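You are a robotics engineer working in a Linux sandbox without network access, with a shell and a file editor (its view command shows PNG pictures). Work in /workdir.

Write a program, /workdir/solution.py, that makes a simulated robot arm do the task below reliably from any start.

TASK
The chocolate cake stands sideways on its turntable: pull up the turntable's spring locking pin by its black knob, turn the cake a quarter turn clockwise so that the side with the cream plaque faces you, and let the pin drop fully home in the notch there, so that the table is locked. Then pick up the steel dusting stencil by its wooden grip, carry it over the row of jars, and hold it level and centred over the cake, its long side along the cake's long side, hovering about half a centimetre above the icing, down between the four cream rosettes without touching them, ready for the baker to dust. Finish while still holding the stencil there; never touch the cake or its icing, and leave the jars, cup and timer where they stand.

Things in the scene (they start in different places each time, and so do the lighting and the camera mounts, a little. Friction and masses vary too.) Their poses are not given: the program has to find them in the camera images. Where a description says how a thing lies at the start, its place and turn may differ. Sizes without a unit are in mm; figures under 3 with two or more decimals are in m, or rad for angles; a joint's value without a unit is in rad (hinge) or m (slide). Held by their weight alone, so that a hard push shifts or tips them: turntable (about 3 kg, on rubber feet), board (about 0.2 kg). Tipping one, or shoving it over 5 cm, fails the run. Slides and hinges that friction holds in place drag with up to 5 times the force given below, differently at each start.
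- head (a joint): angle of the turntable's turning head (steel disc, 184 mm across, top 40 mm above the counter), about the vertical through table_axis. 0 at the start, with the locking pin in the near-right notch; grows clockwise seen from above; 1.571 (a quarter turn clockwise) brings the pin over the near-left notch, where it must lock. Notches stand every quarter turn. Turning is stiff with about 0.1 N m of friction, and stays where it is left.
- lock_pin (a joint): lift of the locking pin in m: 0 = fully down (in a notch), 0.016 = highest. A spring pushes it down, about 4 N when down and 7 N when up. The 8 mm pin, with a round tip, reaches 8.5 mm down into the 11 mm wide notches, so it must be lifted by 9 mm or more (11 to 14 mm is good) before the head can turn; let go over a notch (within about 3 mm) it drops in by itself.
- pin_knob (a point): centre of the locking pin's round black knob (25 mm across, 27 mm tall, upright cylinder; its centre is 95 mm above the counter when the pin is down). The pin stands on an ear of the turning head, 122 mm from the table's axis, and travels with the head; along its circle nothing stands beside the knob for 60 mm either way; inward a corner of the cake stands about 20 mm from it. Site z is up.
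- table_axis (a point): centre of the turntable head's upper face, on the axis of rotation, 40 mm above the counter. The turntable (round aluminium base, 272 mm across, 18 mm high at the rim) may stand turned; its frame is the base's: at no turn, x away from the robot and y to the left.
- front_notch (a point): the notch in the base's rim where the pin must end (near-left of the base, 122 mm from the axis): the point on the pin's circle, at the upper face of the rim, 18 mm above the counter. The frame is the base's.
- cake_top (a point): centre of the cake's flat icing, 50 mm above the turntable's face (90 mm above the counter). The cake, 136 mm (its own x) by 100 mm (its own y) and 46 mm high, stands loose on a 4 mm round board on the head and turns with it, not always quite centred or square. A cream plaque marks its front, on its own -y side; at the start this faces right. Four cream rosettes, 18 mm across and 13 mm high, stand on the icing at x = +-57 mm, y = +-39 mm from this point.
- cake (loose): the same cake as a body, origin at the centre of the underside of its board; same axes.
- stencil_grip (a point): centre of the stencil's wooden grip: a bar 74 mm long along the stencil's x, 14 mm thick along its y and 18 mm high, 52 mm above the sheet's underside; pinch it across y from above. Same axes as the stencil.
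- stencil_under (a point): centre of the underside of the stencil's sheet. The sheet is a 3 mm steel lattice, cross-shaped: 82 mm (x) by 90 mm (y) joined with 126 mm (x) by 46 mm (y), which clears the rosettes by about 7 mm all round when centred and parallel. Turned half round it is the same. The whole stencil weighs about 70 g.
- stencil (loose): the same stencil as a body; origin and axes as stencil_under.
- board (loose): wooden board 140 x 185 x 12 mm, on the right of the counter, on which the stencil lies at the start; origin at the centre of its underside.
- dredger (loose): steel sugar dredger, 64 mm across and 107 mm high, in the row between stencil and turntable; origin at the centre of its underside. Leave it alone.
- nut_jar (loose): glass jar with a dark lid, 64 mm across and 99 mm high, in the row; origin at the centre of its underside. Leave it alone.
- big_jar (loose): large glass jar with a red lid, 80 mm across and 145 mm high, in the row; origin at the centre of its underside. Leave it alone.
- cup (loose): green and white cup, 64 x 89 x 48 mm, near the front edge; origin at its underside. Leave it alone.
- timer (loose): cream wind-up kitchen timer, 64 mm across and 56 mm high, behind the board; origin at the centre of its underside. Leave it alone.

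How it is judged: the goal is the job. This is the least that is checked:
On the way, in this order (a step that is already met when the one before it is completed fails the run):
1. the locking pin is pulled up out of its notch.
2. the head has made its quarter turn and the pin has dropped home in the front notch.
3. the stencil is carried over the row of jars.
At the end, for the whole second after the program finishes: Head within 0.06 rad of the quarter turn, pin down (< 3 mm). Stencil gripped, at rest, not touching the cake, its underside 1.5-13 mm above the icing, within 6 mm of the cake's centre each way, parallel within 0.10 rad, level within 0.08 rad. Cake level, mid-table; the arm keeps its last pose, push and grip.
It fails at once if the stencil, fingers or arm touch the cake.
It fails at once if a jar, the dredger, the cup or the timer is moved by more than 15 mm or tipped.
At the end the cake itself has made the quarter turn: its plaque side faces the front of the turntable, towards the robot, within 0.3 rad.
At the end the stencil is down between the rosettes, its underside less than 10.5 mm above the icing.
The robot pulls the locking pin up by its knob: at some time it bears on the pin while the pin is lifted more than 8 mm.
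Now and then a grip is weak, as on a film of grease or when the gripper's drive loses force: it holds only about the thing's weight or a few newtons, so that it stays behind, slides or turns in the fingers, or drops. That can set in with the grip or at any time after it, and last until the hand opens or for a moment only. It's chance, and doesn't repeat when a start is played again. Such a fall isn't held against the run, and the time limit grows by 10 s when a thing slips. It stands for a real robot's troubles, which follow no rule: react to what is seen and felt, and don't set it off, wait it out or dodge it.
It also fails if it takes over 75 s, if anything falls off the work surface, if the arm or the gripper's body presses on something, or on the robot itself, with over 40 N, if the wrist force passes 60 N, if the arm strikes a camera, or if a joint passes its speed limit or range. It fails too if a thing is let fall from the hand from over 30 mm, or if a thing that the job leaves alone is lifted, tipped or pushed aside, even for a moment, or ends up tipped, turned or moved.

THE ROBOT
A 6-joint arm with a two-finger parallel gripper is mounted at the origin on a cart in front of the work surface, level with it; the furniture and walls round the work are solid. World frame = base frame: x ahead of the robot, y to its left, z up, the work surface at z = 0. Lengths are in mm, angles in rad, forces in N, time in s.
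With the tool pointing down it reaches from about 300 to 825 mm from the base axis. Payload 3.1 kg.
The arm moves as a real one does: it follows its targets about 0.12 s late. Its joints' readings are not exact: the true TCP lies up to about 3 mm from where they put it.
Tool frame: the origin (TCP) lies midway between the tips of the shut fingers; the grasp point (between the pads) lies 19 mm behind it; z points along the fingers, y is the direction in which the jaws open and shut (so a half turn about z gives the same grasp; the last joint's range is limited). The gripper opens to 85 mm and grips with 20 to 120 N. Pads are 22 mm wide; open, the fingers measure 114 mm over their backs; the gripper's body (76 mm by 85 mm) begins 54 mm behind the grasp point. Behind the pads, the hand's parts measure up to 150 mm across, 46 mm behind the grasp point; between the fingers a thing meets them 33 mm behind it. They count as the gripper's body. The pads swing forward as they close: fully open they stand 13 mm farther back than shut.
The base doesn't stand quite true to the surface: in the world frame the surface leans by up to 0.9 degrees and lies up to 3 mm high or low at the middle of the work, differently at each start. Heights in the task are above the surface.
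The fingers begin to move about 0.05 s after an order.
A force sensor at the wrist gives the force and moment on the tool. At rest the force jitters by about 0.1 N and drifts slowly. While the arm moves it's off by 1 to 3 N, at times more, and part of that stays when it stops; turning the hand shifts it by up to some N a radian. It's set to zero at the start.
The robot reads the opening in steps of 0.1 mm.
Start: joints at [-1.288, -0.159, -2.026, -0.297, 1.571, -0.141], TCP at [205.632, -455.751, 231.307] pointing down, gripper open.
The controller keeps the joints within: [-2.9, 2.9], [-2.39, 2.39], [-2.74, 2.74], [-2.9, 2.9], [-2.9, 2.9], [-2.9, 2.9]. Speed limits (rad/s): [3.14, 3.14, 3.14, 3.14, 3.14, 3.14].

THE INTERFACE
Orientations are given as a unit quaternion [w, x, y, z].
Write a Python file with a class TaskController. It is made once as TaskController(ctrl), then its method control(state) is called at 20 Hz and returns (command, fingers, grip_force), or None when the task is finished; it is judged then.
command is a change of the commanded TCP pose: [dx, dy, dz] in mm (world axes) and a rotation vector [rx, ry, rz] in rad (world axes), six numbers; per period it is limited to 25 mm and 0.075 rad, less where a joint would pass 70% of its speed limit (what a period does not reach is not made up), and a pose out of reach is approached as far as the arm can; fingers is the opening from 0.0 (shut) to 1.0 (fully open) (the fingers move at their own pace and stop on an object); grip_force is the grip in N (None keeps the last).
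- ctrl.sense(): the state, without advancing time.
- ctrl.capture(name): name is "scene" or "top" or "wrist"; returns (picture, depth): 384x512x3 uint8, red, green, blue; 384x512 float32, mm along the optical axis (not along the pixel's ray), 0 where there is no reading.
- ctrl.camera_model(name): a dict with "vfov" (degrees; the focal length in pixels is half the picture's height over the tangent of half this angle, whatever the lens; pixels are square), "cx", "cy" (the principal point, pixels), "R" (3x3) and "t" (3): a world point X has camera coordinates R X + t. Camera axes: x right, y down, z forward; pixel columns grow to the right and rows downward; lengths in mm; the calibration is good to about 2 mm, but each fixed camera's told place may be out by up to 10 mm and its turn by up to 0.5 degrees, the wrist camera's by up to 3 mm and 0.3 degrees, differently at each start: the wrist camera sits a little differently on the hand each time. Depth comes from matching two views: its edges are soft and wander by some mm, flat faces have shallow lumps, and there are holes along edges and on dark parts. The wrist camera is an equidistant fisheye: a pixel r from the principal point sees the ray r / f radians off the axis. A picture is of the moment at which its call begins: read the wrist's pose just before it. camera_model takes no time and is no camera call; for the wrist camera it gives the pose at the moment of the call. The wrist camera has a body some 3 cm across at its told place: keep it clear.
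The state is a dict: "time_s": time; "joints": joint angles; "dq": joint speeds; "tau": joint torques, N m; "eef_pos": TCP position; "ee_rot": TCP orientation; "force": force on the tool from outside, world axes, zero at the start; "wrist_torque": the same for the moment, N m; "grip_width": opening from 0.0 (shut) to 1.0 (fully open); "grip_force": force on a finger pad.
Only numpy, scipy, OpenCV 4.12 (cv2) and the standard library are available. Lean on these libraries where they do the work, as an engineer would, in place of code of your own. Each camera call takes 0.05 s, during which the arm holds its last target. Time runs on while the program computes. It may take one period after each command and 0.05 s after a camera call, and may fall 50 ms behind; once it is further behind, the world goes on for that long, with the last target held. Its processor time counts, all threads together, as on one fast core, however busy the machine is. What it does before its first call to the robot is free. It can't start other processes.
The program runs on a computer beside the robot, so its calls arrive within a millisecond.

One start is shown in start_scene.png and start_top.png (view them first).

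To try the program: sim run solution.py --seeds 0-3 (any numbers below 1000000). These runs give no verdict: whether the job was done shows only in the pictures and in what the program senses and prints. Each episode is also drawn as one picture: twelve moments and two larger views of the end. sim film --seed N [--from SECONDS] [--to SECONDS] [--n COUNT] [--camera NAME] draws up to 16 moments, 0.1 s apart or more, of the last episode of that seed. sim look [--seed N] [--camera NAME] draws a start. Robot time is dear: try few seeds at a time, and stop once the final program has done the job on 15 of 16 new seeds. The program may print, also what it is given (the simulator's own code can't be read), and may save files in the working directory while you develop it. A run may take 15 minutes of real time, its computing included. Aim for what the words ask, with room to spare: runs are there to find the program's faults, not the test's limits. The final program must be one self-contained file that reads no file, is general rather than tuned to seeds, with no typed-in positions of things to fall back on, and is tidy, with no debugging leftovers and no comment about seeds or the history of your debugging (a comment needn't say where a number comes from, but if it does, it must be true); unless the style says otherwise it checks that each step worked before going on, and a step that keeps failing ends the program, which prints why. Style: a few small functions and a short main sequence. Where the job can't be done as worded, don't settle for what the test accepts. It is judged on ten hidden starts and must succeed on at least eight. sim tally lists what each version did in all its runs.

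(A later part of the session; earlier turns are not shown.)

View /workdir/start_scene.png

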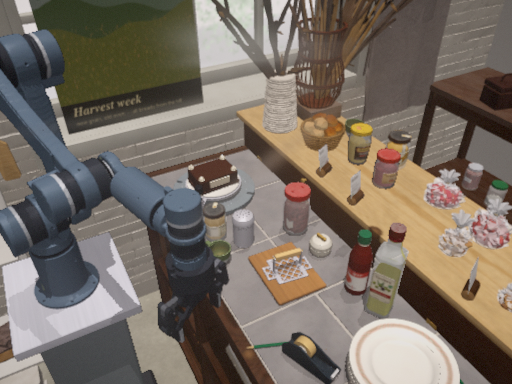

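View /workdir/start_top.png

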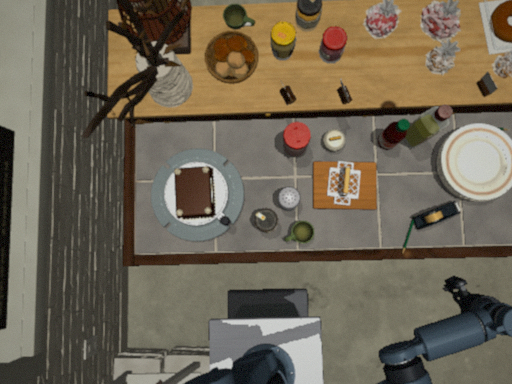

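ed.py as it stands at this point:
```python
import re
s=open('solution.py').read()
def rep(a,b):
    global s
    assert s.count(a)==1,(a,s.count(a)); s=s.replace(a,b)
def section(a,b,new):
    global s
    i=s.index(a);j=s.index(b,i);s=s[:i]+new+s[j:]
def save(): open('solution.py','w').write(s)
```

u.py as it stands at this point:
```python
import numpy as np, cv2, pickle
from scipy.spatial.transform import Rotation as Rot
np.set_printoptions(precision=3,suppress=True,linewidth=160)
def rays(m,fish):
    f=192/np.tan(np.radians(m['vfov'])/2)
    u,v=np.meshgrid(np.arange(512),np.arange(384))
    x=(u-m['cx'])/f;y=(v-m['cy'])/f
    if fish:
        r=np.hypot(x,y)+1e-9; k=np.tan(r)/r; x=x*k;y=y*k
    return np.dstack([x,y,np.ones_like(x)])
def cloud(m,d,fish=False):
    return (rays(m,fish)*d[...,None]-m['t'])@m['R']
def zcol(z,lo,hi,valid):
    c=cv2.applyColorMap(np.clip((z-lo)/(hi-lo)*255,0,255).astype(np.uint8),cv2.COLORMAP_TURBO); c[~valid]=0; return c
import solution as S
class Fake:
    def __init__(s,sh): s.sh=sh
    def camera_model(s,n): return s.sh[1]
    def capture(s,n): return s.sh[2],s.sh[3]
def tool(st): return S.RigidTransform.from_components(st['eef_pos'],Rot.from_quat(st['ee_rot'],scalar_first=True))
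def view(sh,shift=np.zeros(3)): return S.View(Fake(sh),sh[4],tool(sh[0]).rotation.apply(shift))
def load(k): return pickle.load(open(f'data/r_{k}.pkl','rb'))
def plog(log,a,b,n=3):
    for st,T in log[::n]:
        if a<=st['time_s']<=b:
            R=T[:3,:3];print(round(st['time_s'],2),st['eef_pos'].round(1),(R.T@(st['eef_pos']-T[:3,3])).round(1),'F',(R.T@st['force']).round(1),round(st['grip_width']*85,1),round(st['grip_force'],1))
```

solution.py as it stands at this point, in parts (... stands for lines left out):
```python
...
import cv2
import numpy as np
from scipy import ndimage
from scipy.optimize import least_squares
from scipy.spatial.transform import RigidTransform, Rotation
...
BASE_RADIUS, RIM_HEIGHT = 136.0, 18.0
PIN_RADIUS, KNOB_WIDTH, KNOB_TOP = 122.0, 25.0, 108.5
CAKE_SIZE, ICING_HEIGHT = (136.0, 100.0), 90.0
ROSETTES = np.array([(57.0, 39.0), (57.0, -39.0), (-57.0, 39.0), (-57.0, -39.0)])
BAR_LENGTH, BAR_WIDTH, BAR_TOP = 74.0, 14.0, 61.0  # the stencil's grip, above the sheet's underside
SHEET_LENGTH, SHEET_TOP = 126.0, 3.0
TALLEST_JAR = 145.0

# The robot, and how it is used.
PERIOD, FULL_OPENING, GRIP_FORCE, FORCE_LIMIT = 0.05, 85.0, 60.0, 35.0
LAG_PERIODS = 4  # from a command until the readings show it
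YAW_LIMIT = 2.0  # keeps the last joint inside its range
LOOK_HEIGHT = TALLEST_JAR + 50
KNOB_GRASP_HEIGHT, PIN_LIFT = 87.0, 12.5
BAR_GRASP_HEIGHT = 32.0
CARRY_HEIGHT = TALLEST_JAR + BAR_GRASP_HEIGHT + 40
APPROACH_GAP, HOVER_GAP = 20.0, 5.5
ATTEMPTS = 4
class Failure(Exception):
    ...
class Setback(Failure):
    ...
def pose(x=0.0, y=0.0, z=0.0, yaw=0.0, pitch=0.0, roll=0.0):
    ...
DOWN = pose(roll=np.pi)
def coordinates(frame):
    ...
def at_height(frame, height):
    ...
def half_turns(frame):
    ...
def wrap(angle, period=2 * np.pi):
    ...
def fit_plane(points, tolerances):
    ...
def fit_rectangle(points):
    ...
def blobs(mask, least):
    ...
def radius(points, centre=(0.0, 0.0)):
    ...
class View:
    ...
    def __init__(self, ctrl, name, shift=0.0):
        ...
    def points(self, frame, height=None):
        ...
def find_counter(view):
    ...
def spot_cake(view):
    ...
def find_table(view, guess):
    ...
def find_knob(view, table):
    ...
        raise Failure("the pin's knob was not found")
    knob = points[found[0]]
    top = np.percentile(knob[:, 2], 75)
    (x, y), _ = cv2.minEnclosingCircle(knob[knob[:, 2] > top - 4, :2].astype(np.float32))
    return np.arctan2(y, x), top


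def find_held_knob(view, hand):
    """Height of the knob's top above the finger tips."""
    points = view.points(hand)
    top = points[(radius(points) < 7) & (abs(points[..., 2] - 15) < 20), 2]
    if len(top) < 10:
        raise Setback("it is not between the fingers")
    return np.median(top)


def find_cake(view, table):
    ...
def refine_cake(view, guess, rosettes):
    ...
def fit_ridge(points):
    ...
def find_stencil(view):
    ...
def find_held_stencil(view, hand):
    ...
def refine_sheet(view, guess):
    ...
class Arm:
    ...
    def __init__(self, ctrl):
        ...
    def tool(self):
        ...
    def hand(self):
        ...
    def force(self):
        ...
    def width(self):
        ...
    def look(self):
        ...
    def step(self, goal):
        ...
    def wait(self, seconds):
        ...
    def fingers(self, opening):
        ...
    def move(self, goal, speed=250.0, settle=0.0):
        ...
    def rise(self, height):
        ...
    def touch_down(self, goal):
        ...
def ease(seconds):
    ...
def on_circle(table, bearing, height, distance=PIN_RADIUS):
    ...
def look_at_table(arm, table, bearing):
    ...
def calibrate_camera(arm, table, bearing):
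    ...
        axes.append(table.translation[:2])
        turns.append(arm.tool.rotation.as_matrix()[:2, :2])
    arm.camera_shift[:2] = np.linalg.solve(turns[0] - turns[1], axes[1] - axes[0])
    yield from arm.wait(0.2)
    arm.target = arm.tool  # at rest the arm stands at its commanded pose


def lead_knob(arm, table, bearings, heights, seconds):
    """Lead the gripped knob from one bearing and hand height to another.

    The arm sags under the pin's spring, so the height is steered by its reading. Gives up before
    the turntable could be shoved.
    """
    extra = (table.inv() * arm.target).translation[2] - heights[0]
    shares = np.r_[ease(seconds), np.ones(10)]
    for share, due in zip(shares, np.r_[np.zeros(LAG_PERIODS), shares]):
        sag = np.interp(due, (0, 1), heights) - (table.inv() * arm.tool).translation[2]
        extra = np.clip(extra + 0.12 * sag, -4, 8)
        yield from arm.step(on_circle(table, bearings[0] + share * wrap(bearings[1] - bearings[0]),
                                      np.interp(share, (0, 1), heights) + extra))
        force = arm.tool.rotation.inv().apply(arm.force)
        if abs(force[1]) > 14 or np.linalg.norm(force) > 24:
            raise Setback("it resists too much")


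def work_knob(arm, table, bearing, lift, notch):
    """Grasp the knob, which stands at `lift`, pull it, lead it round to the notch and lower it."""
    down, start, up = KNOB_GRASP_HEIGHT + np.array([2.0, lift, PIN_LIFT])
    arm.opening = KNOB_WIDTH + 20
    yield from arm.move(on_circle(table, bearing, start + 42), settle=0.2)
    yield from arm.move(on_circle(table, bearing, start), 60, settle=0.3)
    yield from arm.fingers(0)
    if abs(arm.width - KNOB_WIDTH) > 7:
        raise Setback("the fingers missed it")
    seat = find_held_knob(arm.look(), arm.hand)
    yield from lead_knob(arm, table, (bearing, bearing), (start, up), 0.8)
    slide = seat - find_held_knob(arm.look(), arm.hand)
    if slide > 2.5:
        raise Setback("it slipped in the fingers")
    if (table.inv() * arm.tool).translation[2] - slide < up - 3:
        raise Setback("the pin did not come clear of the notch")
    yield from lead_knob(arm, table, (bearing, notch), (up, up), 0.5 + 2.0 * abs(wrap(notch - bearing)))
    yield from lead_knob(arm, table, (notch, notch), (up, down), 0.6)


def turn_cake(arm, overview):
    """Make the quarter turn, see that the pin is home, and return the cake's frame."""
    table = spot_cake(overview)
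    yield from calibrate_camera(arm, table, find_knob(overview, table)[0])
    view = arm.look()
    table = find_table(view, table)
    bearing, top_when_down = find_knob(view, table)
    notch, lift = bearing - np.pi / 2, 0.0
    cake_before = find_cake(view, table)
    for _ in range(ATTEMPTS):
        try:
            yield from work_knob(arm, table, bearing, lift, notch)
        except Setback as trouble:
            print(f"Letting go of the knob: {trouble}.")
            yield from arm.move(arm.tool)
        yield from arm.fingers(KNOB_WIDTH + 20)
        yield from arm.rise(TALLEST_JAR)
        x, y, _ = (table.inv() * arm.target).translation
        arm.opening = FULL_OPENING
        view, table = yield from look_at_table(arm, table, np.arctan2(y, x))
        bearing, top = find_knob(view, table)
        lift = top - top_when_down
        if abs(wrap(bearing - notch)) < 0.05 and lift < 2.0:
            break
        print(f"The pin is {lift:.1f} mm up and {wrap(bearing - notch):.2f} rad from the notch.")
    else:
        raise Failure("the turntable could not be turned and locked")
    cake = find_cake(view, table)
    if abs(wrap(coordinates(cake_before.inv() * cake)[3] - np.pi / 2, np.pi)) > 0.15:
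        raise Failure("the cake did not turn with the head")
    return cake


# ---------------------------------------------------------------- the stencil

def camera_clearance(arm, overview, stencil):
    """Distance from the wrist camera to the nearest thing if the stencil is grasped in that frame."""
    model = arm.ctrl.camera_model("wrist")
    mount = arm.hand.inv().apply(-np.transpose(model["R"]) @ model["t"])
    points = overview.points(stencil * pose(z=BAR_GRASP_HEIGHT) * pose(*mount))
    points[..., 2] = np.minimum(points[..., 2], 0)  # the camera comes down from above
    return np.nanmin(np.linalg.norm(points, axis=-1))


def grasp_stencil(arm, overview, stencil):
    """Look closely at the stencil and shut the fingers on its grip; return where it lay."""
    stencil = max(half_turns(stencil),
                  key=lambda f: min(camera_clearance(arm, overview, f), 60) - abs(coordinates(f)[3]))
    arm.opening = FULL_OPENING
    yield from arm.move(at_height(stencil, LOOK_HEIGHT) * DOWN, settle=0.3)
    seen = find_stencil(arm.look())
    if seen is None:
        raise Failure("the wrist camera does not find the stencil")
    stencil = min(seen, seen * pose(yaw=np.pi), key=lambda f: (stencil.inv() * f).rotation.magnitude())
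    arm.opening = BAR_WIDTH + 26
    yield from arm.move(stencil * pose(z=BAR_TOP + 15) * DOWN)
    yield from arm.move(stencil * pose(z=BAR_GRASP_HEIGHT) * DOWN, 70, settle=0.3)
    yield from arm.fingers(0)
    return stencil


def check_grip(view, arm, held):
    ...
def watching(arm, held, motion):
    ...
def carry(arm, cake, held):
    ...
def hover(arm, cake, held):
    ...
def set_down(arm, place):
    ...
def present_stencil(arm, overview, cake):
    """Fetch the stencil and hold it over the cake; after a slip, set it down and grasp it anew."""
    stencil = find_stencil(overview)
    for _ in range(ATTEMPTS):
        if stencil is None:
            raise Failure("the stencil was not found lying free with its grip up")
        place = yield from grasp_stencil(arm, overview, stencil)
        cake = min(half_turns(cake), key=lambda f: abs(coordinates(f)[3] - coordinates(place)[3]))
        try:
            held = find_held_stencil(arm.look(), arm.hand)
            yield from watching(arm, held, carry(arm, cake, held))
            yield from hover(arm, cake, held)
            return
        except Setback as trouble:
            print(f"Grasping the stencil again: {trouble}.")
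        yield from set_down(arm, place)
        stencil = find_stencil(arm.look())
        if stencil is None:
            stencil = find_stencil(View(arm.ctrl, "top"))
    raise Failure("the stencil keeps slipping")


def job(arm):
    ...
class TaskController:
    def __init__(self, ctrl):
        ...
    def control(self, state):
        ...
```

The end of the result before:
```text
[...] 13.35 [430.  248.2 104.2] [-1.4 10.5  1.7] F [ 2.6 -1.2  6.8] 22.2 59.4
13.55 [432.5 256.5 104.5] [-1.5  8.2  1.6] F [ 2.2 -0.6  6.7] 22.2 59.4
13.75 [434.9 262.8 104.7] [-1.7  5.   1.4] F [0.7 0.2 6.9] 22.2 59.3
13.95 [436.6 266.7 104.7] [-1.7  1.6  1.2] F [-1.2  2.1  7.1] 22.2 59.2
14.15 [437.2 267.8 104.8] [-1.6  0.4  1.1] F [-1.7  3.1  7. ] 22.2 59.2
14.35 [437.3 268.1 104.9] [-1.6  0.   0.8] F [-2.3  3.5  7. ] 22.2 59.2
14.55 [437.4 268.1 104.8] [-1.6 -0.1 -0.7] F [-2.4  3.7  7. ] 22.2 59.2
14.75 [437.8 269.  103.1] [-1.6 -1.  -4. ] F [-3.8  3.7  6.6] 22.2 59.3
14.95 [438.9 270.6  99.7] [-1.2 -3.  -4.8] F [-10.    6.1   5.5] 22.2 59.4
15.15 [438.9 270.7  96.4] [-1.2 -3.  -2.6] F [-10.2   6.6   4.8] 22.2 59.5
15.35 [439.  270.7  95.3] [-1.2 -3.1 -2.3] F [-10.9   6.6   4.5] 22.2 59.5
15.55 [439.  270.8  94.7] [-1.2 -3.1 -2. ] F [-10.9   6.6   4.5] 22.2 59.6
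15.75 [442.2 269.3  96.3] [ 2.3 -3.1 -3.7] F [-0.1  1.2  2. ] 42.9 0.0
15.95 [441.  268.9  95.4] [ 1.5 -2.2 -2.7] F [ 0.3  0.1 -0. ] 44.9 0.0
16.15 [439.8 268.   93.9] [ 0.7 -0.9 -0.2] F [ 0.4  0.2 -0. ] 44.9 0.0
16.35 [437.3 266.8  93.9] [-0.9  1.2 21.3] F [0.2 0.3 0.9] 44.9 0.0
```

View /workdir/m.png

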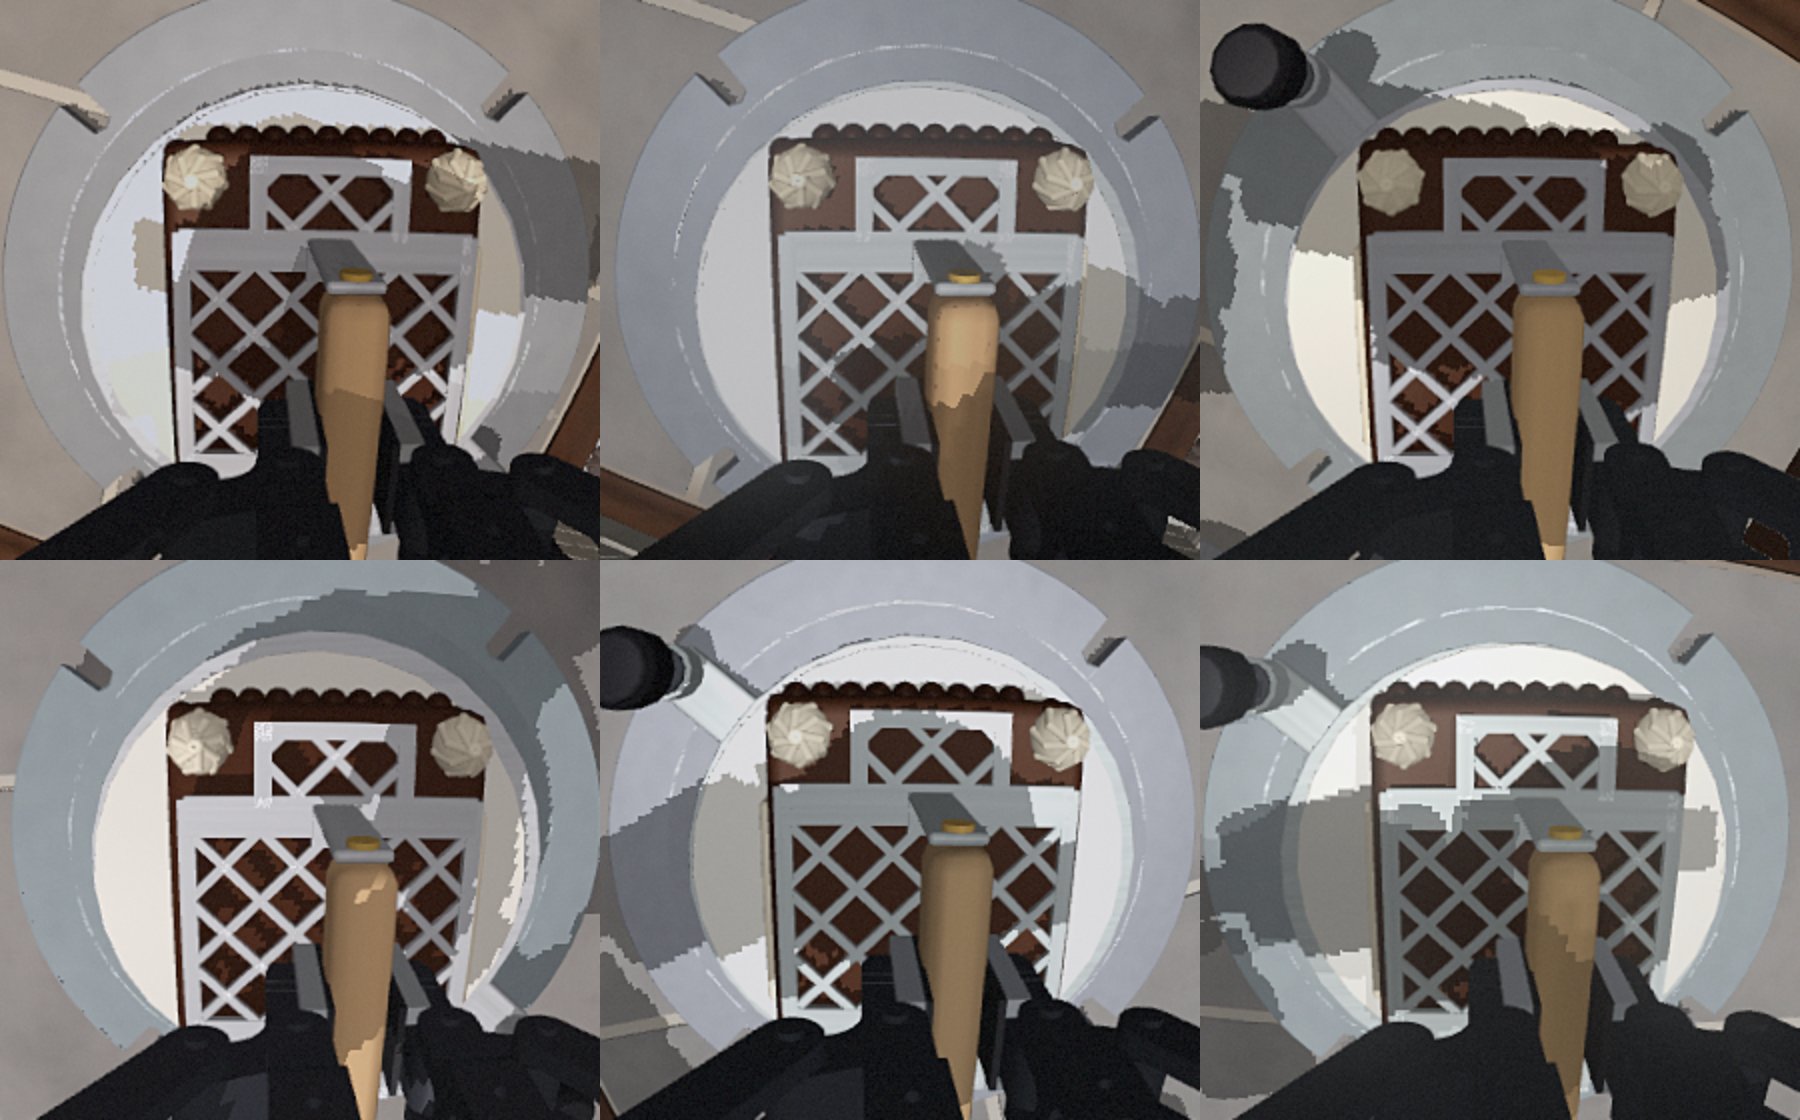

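```bash
cd /workdir; cat > e4.py <<'E'
from ed import *
section('def lead_knob','def work_knob','''def lead_knob(arm, table, bearings, heights, seconds):
    """Lead the gripped knob from one bearing and hand height to another.

    The arm falls short under the pin's spring and its own friction, so its readings steer it
    upward and along the circle. Gives up before the turntable could be shoved.
    """
    def path(share):
        return on_circle(table, bearings[0] + share * wrap(bearings[1] - bearings[0]),
                         np.interp(share, (0, 1), heights))

    extra = (path(0).inv() * arm.target).translation
    shares = np.r_[ease(seconds), np.ones(14)]
    for share, due in zip(shares, np.r_[np.zeros(LAG_PERIODS), shares]):
        extra = np.clip(extra - (0, 0.12, 0.12) * (path(due).inv() * arm.tool).translation, -8, 8)
        yield from arm.step(path(share) * pose(*extra))
        force = arm.tool.rotation.inv().apply(arm.force)
        if abs(force[1]) > 14 or np.linalg.norm(force) > 24:
            raise Setback("it resists too much")


''')
rep("pull it, lead it round to the notch and lower it.","pull it up and lead it round to the notch.")
rep("down, start, up = KNOB_GRASP_HEIGHT + np.array([2.0, lift, PIN_LIFT])","start, up = KNOB_GRASP_HEIGHT + lift, KNOB_GRASP_HEIGHT + PIN_LIFT")
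rep("    yield from lead_knob(arm, table, (notch, notch), (up, down), 0.6)\n","")
rep("YAW_LIMIT = 2.0","YAW_LIMIT = 1.9")
rep('"""Make the quarter turn, see that the pin is home,','"""Make the quarter turn, let the pin drop, see that it is home,')
section('def camera_clearance','    arm.opening = FULL_OPENING\n    yield from arm.move(at_height(stencil','''def clearance(overview, frame):
    """Distance to the nearest thing from a point that comes straight down to the frame's origin."""
    points = overview.points(frame)
    points[..., 2] = np.minimum(points[..., 2], 0)
    return np.nanmin(np.linalg.norm(points, axis=-1))


def choose_side(arm, overview, stencil):
    """The stencil's frame, half turned if that leaves the wrist camera more room."""
    if min(clearance(overview, stencil * pose(0, y, BAR_GRASP_HEIGHT + 100)) for y in (-30, 30)) < 38:
        raise Failure("there is no room for the hand above the stencil")
    model = arm.ctrl.camera_model("wrist")
    camera = pose(z=BAR_GRASP_HEIGHT) * pose(*arm.hand.inv().apply(-np.transpose(model["R"]) @ model["t"]))
    return max(half_turns(stencil),
               key=lambda f: min(clearance(overview, f * camera), 60) - abs(coordinates(f)[3]))


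def grasp_stencil(arm, stencil):
    """Look closely at the stencil and shut the fingers on its grip; return where it lay."""
''')
rep("grasp_stencil(arm, overview, stencil)","grasp_stencil(arm, choose_side(arm, overview, stencil))")
save()
E
python3 e4.py
cat > inj.txt <<'E'

# ---- fault injection (test only): loosens the fingers by command
_T2=TaskController
class TaskController(_T2):
    def __init__(s,c): _T2.__init__(s,c); s.faults=list(FAULTS); s.left=0; s.since=None
    def control(s,st):
        r=_T2.control(s,st)
        if r is None: return r
        w=st['grip_width']*85
        if r[1]>0: s.since=None; s.left=0
        elif s.since is None and st['grip_force']>30: s.since=st['time_s']; s.kind='knob' if w>18 else 'bar'; s.done=False
        if s.faults and s.since is not None and not s.done and s.kind==s.faults[0][0] and st['time_s']-s.since>s.faults[0][1]:
            _,_,s.w,s.left=s.faults.pop(0); s.done=True; print('  INJECT',st['time_s'],s.kind,st['eef_pos'])
        if s.left>0: s.left-=1; return r[0],s.w/85,r[2]
        return r
E
(cat solution.py rec.txt; echo "FAULTS=[('knob',1.0,27,99),('knob',3.9,27,3),('bar',1.1,16,99)]"; cat inj.txt) > devA.py
(cat solution.py rec.txt; echo "FAULTS=[('knob',2.0,27,2),('bar',4.8,14.2,1)]"; cat inj.txt) > devB.py
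sim run devA.py --seeds 14; sim run devB.py --seeds 12
```

```text
seed 14: ran (51.03 s, 0.23 s of it while the program computed)
  peaks (forces smoothed over 0.04 s; joint_speed as a share of its limit): {'wrist_N': 26.65, 'joint_speed': 0.54}
  printed:
      INJECT 9.1 knob [486.713  17.441  95.008]
      [10.00] SETBACK it slipped in the fingers
    []
    Letting go of the knob: it slipped in the fingers.
    The pin is -0.1 mm up and 1.59 rad from the notch.
      INJECT 18.6 knob [423.737  70.61  101.017]
      [19.25] SETBACK it resists too much
    []
    Letting go of the knob: it resists too much.
    The pin is 7.5 mm up and 0.44 rad from the notch.
      [30.1] find_stencil [ 497.051 -259.407   13.521    0.399   -0.003   -0.009]
      [32.3] find_stencil [ 502.988 -269.775   15.545    0.396   -0.004   -0.012]
      INJECT 35.4167 bar [ 501.106 -267.841   59.886]
      [35.57] SETBACK the fingers have no firm hold of the stencil
    [[  34.667   -1.01    28.47     0.007  503.024 -268.762   48.095]
     [  34.917   -0.961   28.441    0.006  502.94  -268.715   48.074]
     [  35.167   -1.116   28.499    0.01   500.354 -267.323   51.492]
     [  35.417   -0.975   28.457    0.009  501.106 -267.841   59.886]]
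    Grasping the stencil again: the fingers have no firm hold of the stencil.
      [38.4] find_stencil [ 501.439 -272.757   15.668    0.409   -0.004   -0.012]
      [39.0] find_stencil [ 501.244 -273.092   15.649    0.423   -0.004   -0.012]
    Ready to dust: the stencil is 5.5 mm above the icing, 0.6 mm off centre.
      rec 1939 shift [1.147 0.009 0.   ] held ptp [0.419 1.832 0.041]
seed 14 drawn, picture: /workdir/pics/film_22_14.png
1 run
seed 12: ran (41.32 s, 0.07 s of it while the program computed)
  peaks (forces smoothed over 0.04 s; joint_speed as a share of its limit): {'wrist_N': 19.01, 'joint_speed': 0.43}
  printed:
      INJECT 10.5 knob [445.127 129.628 103.509]
      [12.00] SETBACK it resists too much
    []
    Letting go of the knob: it resists too much.
    The pin is -0.1 mm up and 1.24 rad from the notch.
    The pin is 7.5 mm up and -0.03 rad from the notch.
    The pin is 7.6 mm up and 0.00 rad from the notch.
    The pin is 7.6 mm up and 0.01 rad from the notch.
    Stopped: the turntable could not be turned and locked.
      rec 32636 shift [-0.918  0.61   0.   ] held ptp [0 0 0]
seed 12 drawn, picture: /workdir/pics/film_23_12.png
1 run
```

```bash
cd /workdir; python3 -c "
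from u import *
sh,log,shift=load(32636)
plog(log,9,12.3,2)
print()
plog(log,17,22.3,4)
print()
sh,log,shift=load(1939)
plog(log,15,19.6,3)
print()
plog(log,24,28.6,4)
"
```

```text
9.05 [446.1 129.5  91.7] [ 0.2 -1.1  2.3] F [-1.9 -1.1 -4.6] 21.9 58.7
9.15 [446.  129.5  91.7] [ 0.1 -1.3  4.5] F [-0.4 -0.2 -5.4] 21.9 58.9
9.25 [444.7 130.6  91.8] [-0.4 -3.3  7.1] F [8.9 1.3 2.4] 21.9 58.8
9.35 [444.4 130.6  93.6] [-0.6 -4.1  8.1] F [13.2  2.9  4.8] 21.9 58.9
9.45 [444.4 130.6  96.1] [-0.6 -4.7  7.9] F [13.1  2.9  5.2] 21.9 59.0
9.55 [444.4 130.6  98.5] [-0.6 -5.3  7.3] F [12.9  3.1  5.6] 21.9 59.0
9.65 [444.4 130.6 100.4] [-0.6 -5.8  6.3] F [12.9  2.4  6. ] 21.9 59.0
9.75 [444.4 130.6 101.5] [-0.6 -6.4  5.7] F [12.6  2.6  6.2] 21.9 59.0
9.85 [444.4 130.6 102.1] [-0.5 -7.   5.6] F [12.1  2.3  6.4] 21.9 59.0
9.95 [444.4 130.6 102.4] [-0.5 -7.6  5.7] F [11.7  2.2  6.4] 21.9 59.0
10.05 [444.4 130.6 102.7] [-0.5 -8.1  5.8] F [11.4  2.1  6.6] 21.9 59.0
10.15 [444.5 130.6 102.9] [-0.5 -8.7  5.9] F [10.8  1.6  6.7] 21.9 59.0
10.25 [444.7 130.3 103.1] [-0.5 -8.8  5.9] F [11.1  1.3  6.8] 21.9 59.0
10.35 [444.9 130.  103.3] [-0.5 -8.8  5.9] F [11.2  0.7  6.9] 21.9 59.0
10.5 [445.1 129.6 103.5] [-0.5 -8.3  5.8] F [11.1  0.2  6.8] 21.9 59.0
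10.6 [444.7 128.7 103.2] [-1.4 -7.   6.3] F [-1.5 -0.4  0.6] 26.5 0.0
10.7 [444.9 127.9 104. ] [-1.6 -4.3  5.6] F [0.1 1.2 0.2] 21.4 18.0
10.8 [445. 128. 105.] [-1.4 -1.6  4.4] F [ 0.9 -0.4  4.1] 18.5 49.9
10.9 [445.1 128.  106.3] [-1.1  2.3  2.6] F [-1.1 -2.7  4.6] 18.5 49.9
11.0 [444.8 128.9 107.5] [-0.6  6.3  0.7] F [-5.5 -2.2  4.3] 18.5 49.8
11.1 [444.  130.5 108.1] [-0.1 10.3 -0.9] F [-8.4 -1.8  5. ] 18.4 49.7
11.2 [443.1 130.8 108.1] [-0.  16.7 -1.9] F [-3.3  1.3  3.7] 18.1 50.2
11.3 [441.7 133.8 108.1] [ 0.8 21.4 -2.9] F [-3.3  6.8  2.1] 17.9 50.8
11.4 [439.3 140.4 107.9] [ 1.9 22.5 -3.7] F [-3.9  6.6 -0. ] 17.9 51.6
11.5 [436.8 148.  107.7] [ 2.8 22.4 -4.6] F [-3.3  7.8 -0.2] 17.9 51.4
11.6 [434.3 156.1 107.8] [ 3.4 21.7 -5.7] F [-3.1  6.3  0.2] 17.9 50.7
11.7 [432.5 163.  106.9] [ 4.  22.2 -5.9] F [0.6 8.9 1.7] 17.5 50.7
11.8 [429.7 170.6 104.6] [ 3.3 22.  -4.1] F [0.8 8.1 0.7] 17.5 51.3
11.9 [429.  177.3 104.2] [ 4.1 23.3 -3.8] F [ -5.   13.9 -11.7] 17.5 55.3
12.0 [428.6 185.7 104.1] [ 4.1 17.9 -3.7] F [ -7.1  14.4 -13.8] 17.5 56.0
12.1 [428.5 192.9 104. ] [ 2.6  4.3 -2.4] F [-3.4  8.4 -9.7] 17.5 54.5
12.2 [428.6 193.3 104.1] [ 1.1 -4.  -0.9] F [ -7.5   7.5 -11.3] 17.5 54.1
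12.3 [428.7 192.6 104.5] [ 0.6 -6.8 -0.6] F [-5.6  1.5  1.8] 17.4 50.7

17.2 [430.2 190.1  90.8] [-0.1 -1.8  0.3] F [-3.3 -0.  -5.5] 21.9 58.7
17.4 [430.2 190.1  90.8] [-0.1 -2.5  3.3] F [-3.4 -0.1 -5.5] 21.9 58.8
17.6 [429.3 189.6  92.4] [-1.  -2.9  7. ] F [13.8 -1.4  4.3] 21.9 58.9
17.8 [428.7 188.9  96.8] [-1.8 -2.8  7.1] F [13.  -1.7  5.2] 21.9 58.9
18.0 [428.4 188.6 100.4] [-2.1 -2.8  5.5] F [13.  -1.8  5.7] 21.9 59.0
18.2 [428.2 188.4 101.6] [-2.4 -2.8  5.1] F [12.7 -2.2  6.5] 21.9 59.0
18.4 [428.1 188.3 102.4] [-2.5 -2.8  4.9] F [12.7 -2.3  6.6] 21.9 59.0
18.6 [428.  188.2 102.8] [-2.5 -2.8  4.8] F [12.4 -2.2  6.7] 21.9 59.0
18.85 [428.  188.2 103.1] [-2.5 -1.8  4.7] F [12.7 -2.3  6.8] 21.9 59.0
19.05 [428.1 188.2 103.2] [-2.4  2.5  4.8] F [11.8 -2.2  6.8] 21.9 59.1
19.25 [426.9 192.6 103.9] [-2.2  5.7  3.8] F [10.7 -2.7  7.2] 21.9 59.1
19.45 [425.3 200.2 104.9] [-2.   8.1  2. ] F [10.2 -2.9  6.7] 21.9 59.0
19.65 [423.8 210.  104. ] [-1.9 10.8  2.2] F [11.1 -3.2  6.5] 21.9 59.1
19.85 [423.1 222.4 103.2] [-1.7 13.   2.8] F [11.4 -4.8  7.2] 21.9 59.2
20.05 [424.  236.4 102.6] [-1.4 14.8  3.3] F [ 8.5 -6.2  6.1] 21.9 59.2
20.25 [426.9 251.8 102.3] [-1.1 15.6  3.7] F [ 6.7 -3.9  5.9] 21.9 59.2
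20.45 [431.9 267.4 102.4] [-1.  15.3  3.9] F [ 3.3 -3.3  6. ] 21.9 59.2
20.65 [438.5 281.4 102.2] [-1.  15.1  4.2] F [ 2.5 -3.2  6.9] 21.9 59.2
20.85 [446.3 293.9 102.2] [-1.  14.2  4.6] F [ 1.  -2.5  6.9] 21.9 59.1
21.05 [454.6 304.2 102.2] [-1.1 13.   4.9] F [ 0.1 -2.2  6.1] 21.9 59.1
21.25 [462.3 312.2 102.3] [-1.2 11.2  5.2] F [-0.2 -1.   6.2] 21.9 59.1
21.45 [468.8 317.8 102.3] [-1.3  9.2  5.4] F [-0.7 -1.3  6.6] 21.9 59.1
21.65 [474.7 322.3 104.6] [-1.4  4.5  2.9] F [-0.9  2.2  6.9] 21.9 59.0
21.85 [477.3 324.1 105.5] [-1.3  1.2  0.9] F [-1.6  2.6  7.3] 21.9 59.1
22.05 [477.3 324.  104.8] [-1.3  0.9  0.6] F [-1.5  1.5  7.4] 21.9 59.1
22.25 [477.8 324.4 104.8] [-1.3 -0.1 -0.2] F [-1.8  3.5  7.3] 21.9 59.1

15.15 [491.   15.8  90. ] [ 0.6 -0.4 -0.1] F [ -3.9 -11.1 -14. ] 22.1 58.3
15.3 [491.   15.8  90. ] [ 0.6 -0.5  1.8] F [ -3.9 -11.1 -14. ] 22.1 58.3
15.45 [490.8  15.8  90.1] [ 0.5 -0.9  5.1] F [-2.6 -6.7 -9.3] 22.1 58.3
15.6 [488.8  16.3  90.4] [ 0.4 -3.5  9.2] F [1.  3.4 3.1] 22.1 58.9
15.75 [488.7  16.5  94.5] [ 0.5 -4.7  9. ] F [ 0.6 -1.4  5.5] 22.1 58.9
15.9 [490.3  16.   99.8] [ 0.5 -3.5  5.2] F [-0.1 -3.1  6.6] 22.1 59.0
16.05 [491.6  15.6 102.7] [ 0.6 -2.   2.2] F [-1.  -4.   6.8] 22.1 59.0
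16.2 [492.   15.5 103.4] [ 0.6 -1.3  1.1] F [-0.9 -4.4  7.2] 22.1 59.0
16.35 [492.   15.5 103.6] [ 0.6 -1.   0.5] F [-1.6 -4.1  7.3] 22.1 59.1
16.5 [492.   15.6 103.5] [ 0.6 -0.7 -0. ] F [-1.7 -4.   7.3] 22.1 59.1
16.65 [492.3  15.5 103.8] [ 0.7  0.  -0.8] F [-2.  -5.4  7.3] 22.1 59.1
16.85 [492.6  15.4 104.1] [ 0.7  2.2 -1.7] F [-2.9 -6.2  7.2] 22.1 59.1
17.0 [492.7  15.4 104.9] [ 0.8  5.8 -3.3] F [-3.  -4.7  7.5] 22.1 59.2
17.15 [489.6  16.3 104.3] [ 0.8  7.8 -3.8] F [-2.  -2.4  6.8] 22.1 59.3
17.3 [484.1  18.2 102.5] [ 0.7  7.7 -2.4] F [-1.2 -0.9  7.3] 22.1 59.2
17.45 [478.6  20.5 101.9] [ 0.7  8.4 -1.8] F [-1.1 -0.5  6.7] 22.1 59.2
17.6 [472.5  23.4 101.7] [ 0.9  9.5 -1.7] F [-2.2 -1.5  7. ] 22.1 59.2
17.75 [465.7  27.2 101.7] [ 1.  10.6 -1.7] F [-2.9 -2.   6.8] 22.1 59.3
17.9 [458.4  32.  101.7] [ 1.2 11.8 -1.7] F [-5.4 -2.5  6.5] 22.1 59.3
18.05 [450.7  38.  101.6] [ 1.4 12.8 -1.8] F [-7.1 -1.   6.6] 22.1 59.3
18.2 [442.9  45.1 101.6] [ 1.7 13.7 -1.9] F [-10.   -1.8   6.6] 22.1 59.4
18.35 [435.   53.8 101.1] [ 1.8 13.7 -1.5] F [-11.9  -1.2   7.1] 22.1 59.4
18.5 [427.7  63.5 100.8] [ 1.8 13.4 -1.2] F [-12.   -0.9   6.3] 22.1 59.4
18.65 [421.8  74.2 101.1] [ 2.3 12.9 -1.6] F [-10.9  -1.3   6.6] 22.1 59.3
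18.8 [419.8  84.3 104.4] [ 5.2 14.6 -6. ] F [-2.1  5.3  3. ] 27.0 2.6
18.95 [415.7  94.6 103.6] [ 5.1 15.6 -6.5] F [-6.3  6.2 -5.6] 21.2 61.6
19.1 [413.4 106.1 104.1] [ 5.7 15.2 -8.2] F [-5.9 10.9 -3.6] 21.2 60.3
19.25 [411.6 117.3 103.5] [ 5.  10.1 -7.9] F [ -8.6  14.6 -16.1] 21.2 61.7
19.4 [410.8 124.3 103.2] [ 0.9 -4.2 -1.8] F [ -8.8   7.  -17.8] 21.2 61.8
19.55 [410.8 123.6 104. ] [-0.3 -6.3 -0.6] F [-6.8 -0.2 -0.5] 21.2 59.9

24.15 [407.9 121.9  96.3] [ 0.1 -2.7 -0.5] F [-0.3  0.1 -2.8] 22.1 58.6
24.4 [407.9 121.9  96.3] [ 0.1 -3.6 -0.2] F [-0.7 -0.1 -3.2] 22.1 58.7
24.6 [407.9 121.8  96.3] [ 0.2 -4.8  1.1] F [-1.4 -1.3 -3.3] 22.1 58.7
24.8 [407.6 120.8  96.6] [-0.3 -4.9  2.9] F [ 6.9 -3.9  2.1] 22.1 58.8
25.0 [406.7 119.   97.3] [-1.4 -3.4  4.2] F [10.4 -3.5  6. ] 22.1 59.0
25.2 [405.8 118.6  98.1] [-2.3 -3.   4.7] F [11.  -2.6  6.6] 22.1 59.0
25.4 [405.  118.4  98.6] [-3.1 -2.7  5.3] F [11.2 -1.7  6.9] 22.1 59.0
25.6 [404.4 118.2  99. ] [-3.7 -2.3  5.9] F [10.8 -1.9  7. ] 22.1 59.0
25.8 [404.4 118.2  99.8] [-3.7 -2.   5.7] F [10.2 -1.9  7. ] 22.1 59.0
26.05 [404.4 118.2 100.2] [-3.7  1.   5.6] F [ 9.9 -2.   7.1] 22.1 59.0
26.25 [404.1 121.  100.9] [-3.4  6.2  5.1] F [ 9.3 -1.7  7.1] 22.1 59.0
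26.45 [403.6 129.1 102. ] [-3.1  9.2  3.4] F [ 7.9 -2.1  7.7] 22.1 59.0
26.65 [403.6 139.3 101.2] [-3.  11.5  3.7] F [ 9.6 -4.3  7.9] 22.1 59.1
26.85 [404.9 151.  100.6] [-3.  11.4  4.1] F [ 7.8 -2.9  7.3] 22.1 59.2
27.05 [406.8 160.9 100.1] [-3.1  9.9  4.7] F [ 7.5 -2.9  7.3] 22.1 59.2
27.25 [408.7 167.6  99.8] [-3.2  7.   5.3] F [ 5.6 -2.3  6.7] 22.1 59.1
27.45 [409.7 170.3  99.9] [-3.1  5.6  5.5] F [ 2.7 -1.2  6.9] 22.1 59.1
27.65 [411.1 173.4 101.6] [-2.8  2.5  3.6] F [-3.1  2.7  6.9] 22.1 59.1
27.85 [411.7 174.8 102.3] [-2.6  0.2  2.2] F [-5.7  3.7  7.4] 22.1 59.1
28.05 [411.9 175.2 102.4] [-2.5 -0.7  1.6] F [-6.8  4.5  7.4] 22.1 59.1
28.25 [415.5 175.3 106.1] [ 0.9 -2.  -2.1] F [ 0.1 -0.1 -1.1] 44.9 0.0
28.45 [415.4 175.3 105.9] [ 0.8 -2.  -1.9] F [ 0.1 -0.2 -0.2] 44.9 0.0
```

```bash
cd /workdir; cat > e5.py <<'E'
from ed import *
rep('''def find_held_knob(''','''def find_notch(view, table, guess):
    """Bearing of the notch nearest the guessed bearing, from those notches that are in view."""
    rim = view.points(table, RIM_HEIGHT)
    gaps = rim[(abs(radius(rim) - PIN_RADIUS - 3) < 5) & (view.points(table)[..., 2] < RIM_HEIGHT - 3)]
    phase = np.sum(np.exp(4j * np.arctan2(gaps[:, 1], gaps[:, 0])))
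    if abs(phase) < 30:
        raise Failure("the turntable's notches were not found")
    return guess + wrap(np.angle(phase) / 4 - guess, np.pi / 2)


def find_held_knob(''')
save()
E
python3 e5.py; python3 -c "
from u import *
C=S.coordinates
for k in (770,15059):
    sh,log,shift=load(k);t=S.spot_cake(view(sh[0]))
    for j in (1,2,3,5):
        v=view(sh[j],shift);t=S.find_table(v,t);b,_=S.find_knob(v,t);n=S.find_notch(v,t,b);print(b,n,(b-n)*122)
for k in (16265,4323,22097,21411,4060,1939):
    sh,log,shift=load(k);v=view(sh[-1],shift);H=tool(sh[-1][0])*S.DOWN
    print(k,shift,C(H.inv()*S.refine_sheet(v,H*S.find_held_stencil(v,H))))
    i=[i for i,(s,T) in enumerate(log) if s['grip_force']>30][0];plog(log[i+4:i+5],0,99,1)
plog(log,13.5,15.2,2)
sh,log,shift=load(32636);t=S.spot_cake(view(sh[0]))
for s in sh[1:]:
    if s[0]['eef_pos'][2]>180:
        v=view(s,shift);t=S.find_table(v,t);b,h=S.find_knob(v,t);print(C(t),b,h,S.find_notch(v,t,b))
"
```

```text
-2.4912527254703765 -2.4950755583244284 0.4663856081943365
-2.4927847491643655 -2.4961398755856568 0.40932542339752764
-2.497751155958216 -2.4958900746736576 -0.22705191671614067
2.207592869710935 2.216015528067235 -1.0275643194686088
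-2.0520794204743886 -2.0604293892257197 1.0186961876623934
-2.056657045829774 -2.061061279730473 0.5373165358852638
-2.0589668037718383 -2.0607737281746457 0.2204447771425011
2.6546676880056213 2.65270913588711 0.23894335845834647
16265 [0.893 0.671 0.   ] [ -0.174  -0.58  -32.753  -0.     -0.002  -0.002]
8.4 [453.9  78.4  91. ] [ 0.2  0.1 -0.5] F [-0.5 -1.3 -4.7] 22.1 58.8
4323 [-0.322 -1.308  0.   ] [ -1.329  -0.575 -32.539   0.     -0.004  -0.002]
8.62 [442.9 111.9  90. ] [ 0.3 -0.3 -0.1] F [-1.7 -2.8 -5. ] 22.1 58.7
22097 [1.757 2.759 0.   ] [  0.208  -1.123 -32.66   -0.     -0.004   0.002]
8.7 [498.4 105.7  91.2] [-0.1 -0.2 -0.1] F [-1.9 -1.9 -5.6] 22.2 58.6
21411 [ 3.192 -1.849  0.   ] [  0.564   0.272 -32.4    -0.     -0.004  -0.002]
8.52 [479.7  78.4  84.3] [ 0.7 -0.5 -0.3] F [-1.5 -1.3 -4.1] 22.4 58.9
4060 [-0.312 -1.793  0.   ] [ -0.788   0.086 -32.891   0.     -0.002  -0.002]
8.84 [466.5 136.   93.1] [ 0.2 -0.2 -0.1] F [-3.7 -3.2 -6.6] 21.9 58.7
1939 [1.147 0.009 0.   ] [ -1.716  -0.946 -34.065  -0.      0.015   0.003]
8.25 [489.4  16.5  90.2] [ 0.7 -0.1 -0.5] F [-0.2 -1.1 -4. ] 22.1 58.7
13.5 [491.2  15.  132.8] [-0.3  0.7 -5.2] F [-0.1 -0.1 -0.2] 44.9 0.0
13.6 [491.2  15.2 130.6] [-0.   0.5 -9.5] F [ 0.2  0.3 -0.5] 44.9 0.0
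13.7 [491.1  15.4 125.3] [  0.1   0.3 -12.5] F [-0.2  0.1 -0. ] 44.9 0.0
13.8 [490.9  15.5 117.7] [  0.1   0.1 -13.6] F [-0.1  0.4  0. ] 44.9 0.0
13.9 [490.8  15.5 109. ] [  0.2  -0.2 -12.5] F [0.2 0.4 0. ] 44.9 0.0
14.0 [490.8  15.5 100.7] [ 0.2 -0.3 -9.3] F [0.4 0.3 0.3] 44.9 0.0
14.1 [490.8  15.5  94.2] [ 0.2 -0.4 -4.6] F [0.5 0.1 0.7] 44.9 0.0
14.2 [490.8  15.5  90.5] [ 0.2 -0.4 -0.9] F [-0.   0.   0.6] 44.9 0.0
14.3 [491.   15.6  89.8] [ 0.4 -0.2 -0.2] F [0.2 0.  0.2] 44.9 0.0
14.4 [491.2  15.6  89.9] [ 0.5 -0.1 -0.2] F [ 0.2 -0.   0.1] 44.9 0.0
14.5 [491.2  15.6  89.8] [ 0.5 -0.1 -0.2] F [ 0.2 -0.1  0.1] 44.9 0.0
14.6 [491.1  15.6  89.8] [ 0.4 -0.1 -0.2] F [ 0.1 -0.1  0.1] 31.7 0.0
14.7 [491.  16.  90.] [ 0.7 -0.4 -0.4] F [ -6.6 -10.3 -14.8] 22.1 58.3
14.8 [491.   15.8  90. ] [ 0.6 -0.3 -0.4] F [ -4.  -11.1 -13.8] 22.1 58.3
14.9 [491.   15.8  90. ] [ 0.6 -0.3 -0.4] F [ -3.9 -11.2 -14. ] 22.1 58.3
15.0 [491.   15.8  90. ] [ 0.6 -0.3 -0.4] F [ -4.  -11.1 -13.9] 22.1 58.3
15.15 [491.   15.8  90. ] [ 0.6 -0.4 -0.1] F [ -3.9 -11.1 -14. ] 22.1 58.3
[547.66  221.822   4.993   0.     -0.016  -0.007] 2.1517638306164573 114.37340200174434 1.85209746953955
[547.625 221.737   5.034   0.     -0.016  -0.007] 2.1836064649775593 114.48021293849992 1.8526099438206578
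[547.589 221.962   4.994   0.     -0.016  -0.007] 2.1938801590891366 114.48052636525864 1.8509795875340942
```

```bash
cd /workdir; python3 -c "
from u import *
C=S.coordinates
sh,log,shift=load(1939)
for s in sh[1:]:
    v=view(s,shift);H=tool(s[0])*S.DOWN;h=S.find_held_stencil(v,H);print(s[0]['time_s'],C(h),C(H.inv()*S.refine_sheet(v,H*h)))
plog(log,40.5,52,5)
"
```

```text
47.9167 [ -1.86    0.    -33.782   0.      0.024   0.   ] [ -2.144  -1.139 -33.995   0.      0.015   0.002]
47.9667 [ -2.023   0.    -33.742   0.      0.026   0.   ] [ -2.199  -1.045 -33.985   0.      0.016   0.002]
48.2167 [ -1.847   0.    -33.779   0.      0.022   0.   ] [ -2.204  -1.108 -34.01    0.      0.015   0.002]
48.4667 [ -1.938   0.    -33.766   0.      0.025   0.   ] [ -2.251  -1.004 -34.001   0.      0.015   0.003]
48.7167 [ -2.017   0.    -33.769   0.      0.024   0.   ] [ -1.758  -0.925 -34.048   0.      0.015   0.003]
48.9667 [ -1.851   0.    -33.773   0.      0.025   0.   ] [ -1.721  -0.86  -34.049  -0.      0.015   0.002]
49.2167 [ -2.112   0.    -33.72    0.      0.029   0.   ] [ -1.718  -1.142 -34.078   0.      0.015   0.003]
49.4667 [ -2.21    0.    -33.736   0.      0.026   0.   ] [ -1.677  -0.959 -34.092   0.      0.014   0.002]
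49.6167 [ -2.006   0.    -33.766   0.      0.026   0.   ] [ -1.716  -0.946 -34.065  -0.      0.015   0.003]
40.72 [ 501.1 -272.    48. ] [ 0.4 -0.6 -0.4] F [ 0.1  0.1 -0.1] 40.0 0.0
40.97 [ 501.2 -272.2   48.3] [ 0.5 -0.5 -0.6] F [ 0.6  1.4 -0.3] 12.9 62.2
41.22 [ 501.2 -272.1   48.1] [ 0.5 -0.6 -0.5] F [ 0.2 -0.1 -0.6] 13.5 29.7
41.52 [ 501.1 -272.    48. ] [ 0.4 -0.7  4. ] F [ 0.3 -0.2 -1.2] 13.6 18.2
41.82 [ 498.8 -270.6   51.8] [-1.2 -3.   9.6] F [0.6 0.2 0.6] 13.6 17.9
42.17 [ 500.1 -271.6   62. ] [-0.3 -1.5  5.6] F [-0.1 -0.   0.8] 13.6 17.9
42.47 [ 500.6 -272.2   77.4] [-0.2 -0.9 18.6] F [-0.2  0.3  1.3] 13.6 17.9
42.77 [ 499.9 -271.7  111.1] [-0.6 -1.8 28.7] F [-0.7  0.6  2.9] 13.6 17.9
43.07 [ 500.2 -271.8  156.1] [-0.4 -1.6 27.5] F [ 0.2 -0.2  2.1] 13.6 17.9
43.42 [ 501.1 -272.4  201.6] [ 0.2 -0.4 10.4] F [ 0.1  0.1 -0.1] 13.6 17.9
43.72 [ 500.7 -272.2  216.4] [-1.1  1.6  0.6] F [-0.   0.1  0.8] 13.6 17.9
44.02 [ 502.7 -264.7  220.8] [-6.4 20.4 -3.7] F [-1.   0.6  0.8] 13.6 17.9
44.32 [ 505.2 -228.2  221.1] [-3.9 37.3 -3.8] F [-1.1  2.1 -0.2] 13.6 17.9
44.67 [ 511.6 -154.3  221.5] [ 7.9 31.8 -4.3] F [0.5 1.5 0.6] 13.6 17.9
44.97 [515.5 -86.5 221.6] [19.8 33.8 -4.3] F [-1.9  0.3 -0.5] 13.6 18.0
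45.27 [518.1 -22.6 220.9] [29.3 30.1 -3.5] F [ 9.5 10.9  0.5] 13.6 18.1
45.57 [518.   39.5 218.2] [21.1 18.7 -0.9] F [-0.6  0.2  0.5] 13.6 17.9
45.92 [520.2  84.7 218.6] [ 2.   4.7 -1.6] F [-0.4 -0.5  0.2] 13.6 17.8
46.22 [522.5  93.1 217.2] [  2.7   2.8 -10. ] F [0.2 0.2 0.2] 13.6 17.8
46.52 [526.8 102.  199.2] [ 15.8   6.3 -21.1] F [-0.2  0.4 -0.4] 13.6 17.8
46.82 [526.5 125.7 168.9] [  7.3   3.3 -11. ] F [ 0.9 -0.7  0.7] 13.6 17.8
47.17 [526.3 135.1 156.5] [-0.7 -0.5 -4.3] F [-0.   0.4  0.9] 13.6 17.8
47.47 [526.1 135.2 148. ] [-0.9 -0.4 -2.9] F [-0.1 -0.2  0.5] 13.6 17.8
47.77 [526.2 135.2 145.3] [-1.  -0.4 -0.2] F [ 0.1 -0.1  0.5] 13.6 17.8
48.17 [526.1 135.2 145.2] [-1.  -0.4 -2. ] F [0.1 0.  0.4] 13.6 17.8
48.47 [526.3 135.2 141.1] [-1.1 -0.5 -4.1] F [0.3 0.1 0.5] 13.6 17.8
48.82 [526.3 134.4 133.9] [-0.5 -0.1 -1.8] F [-0.1  0.3  0.5] 13.6 17.8
49.12 [526.4 134.7 131.7] [-0.8 -0.3 -0.1] F [ 0.1 -0.1  0.5] 13.6 17.8
49.42 [526.4 134.7 131.7] [-0.8 -0.3 -0.1] F [ 0.1 -0.1  0.6] 13.6 17.8
```

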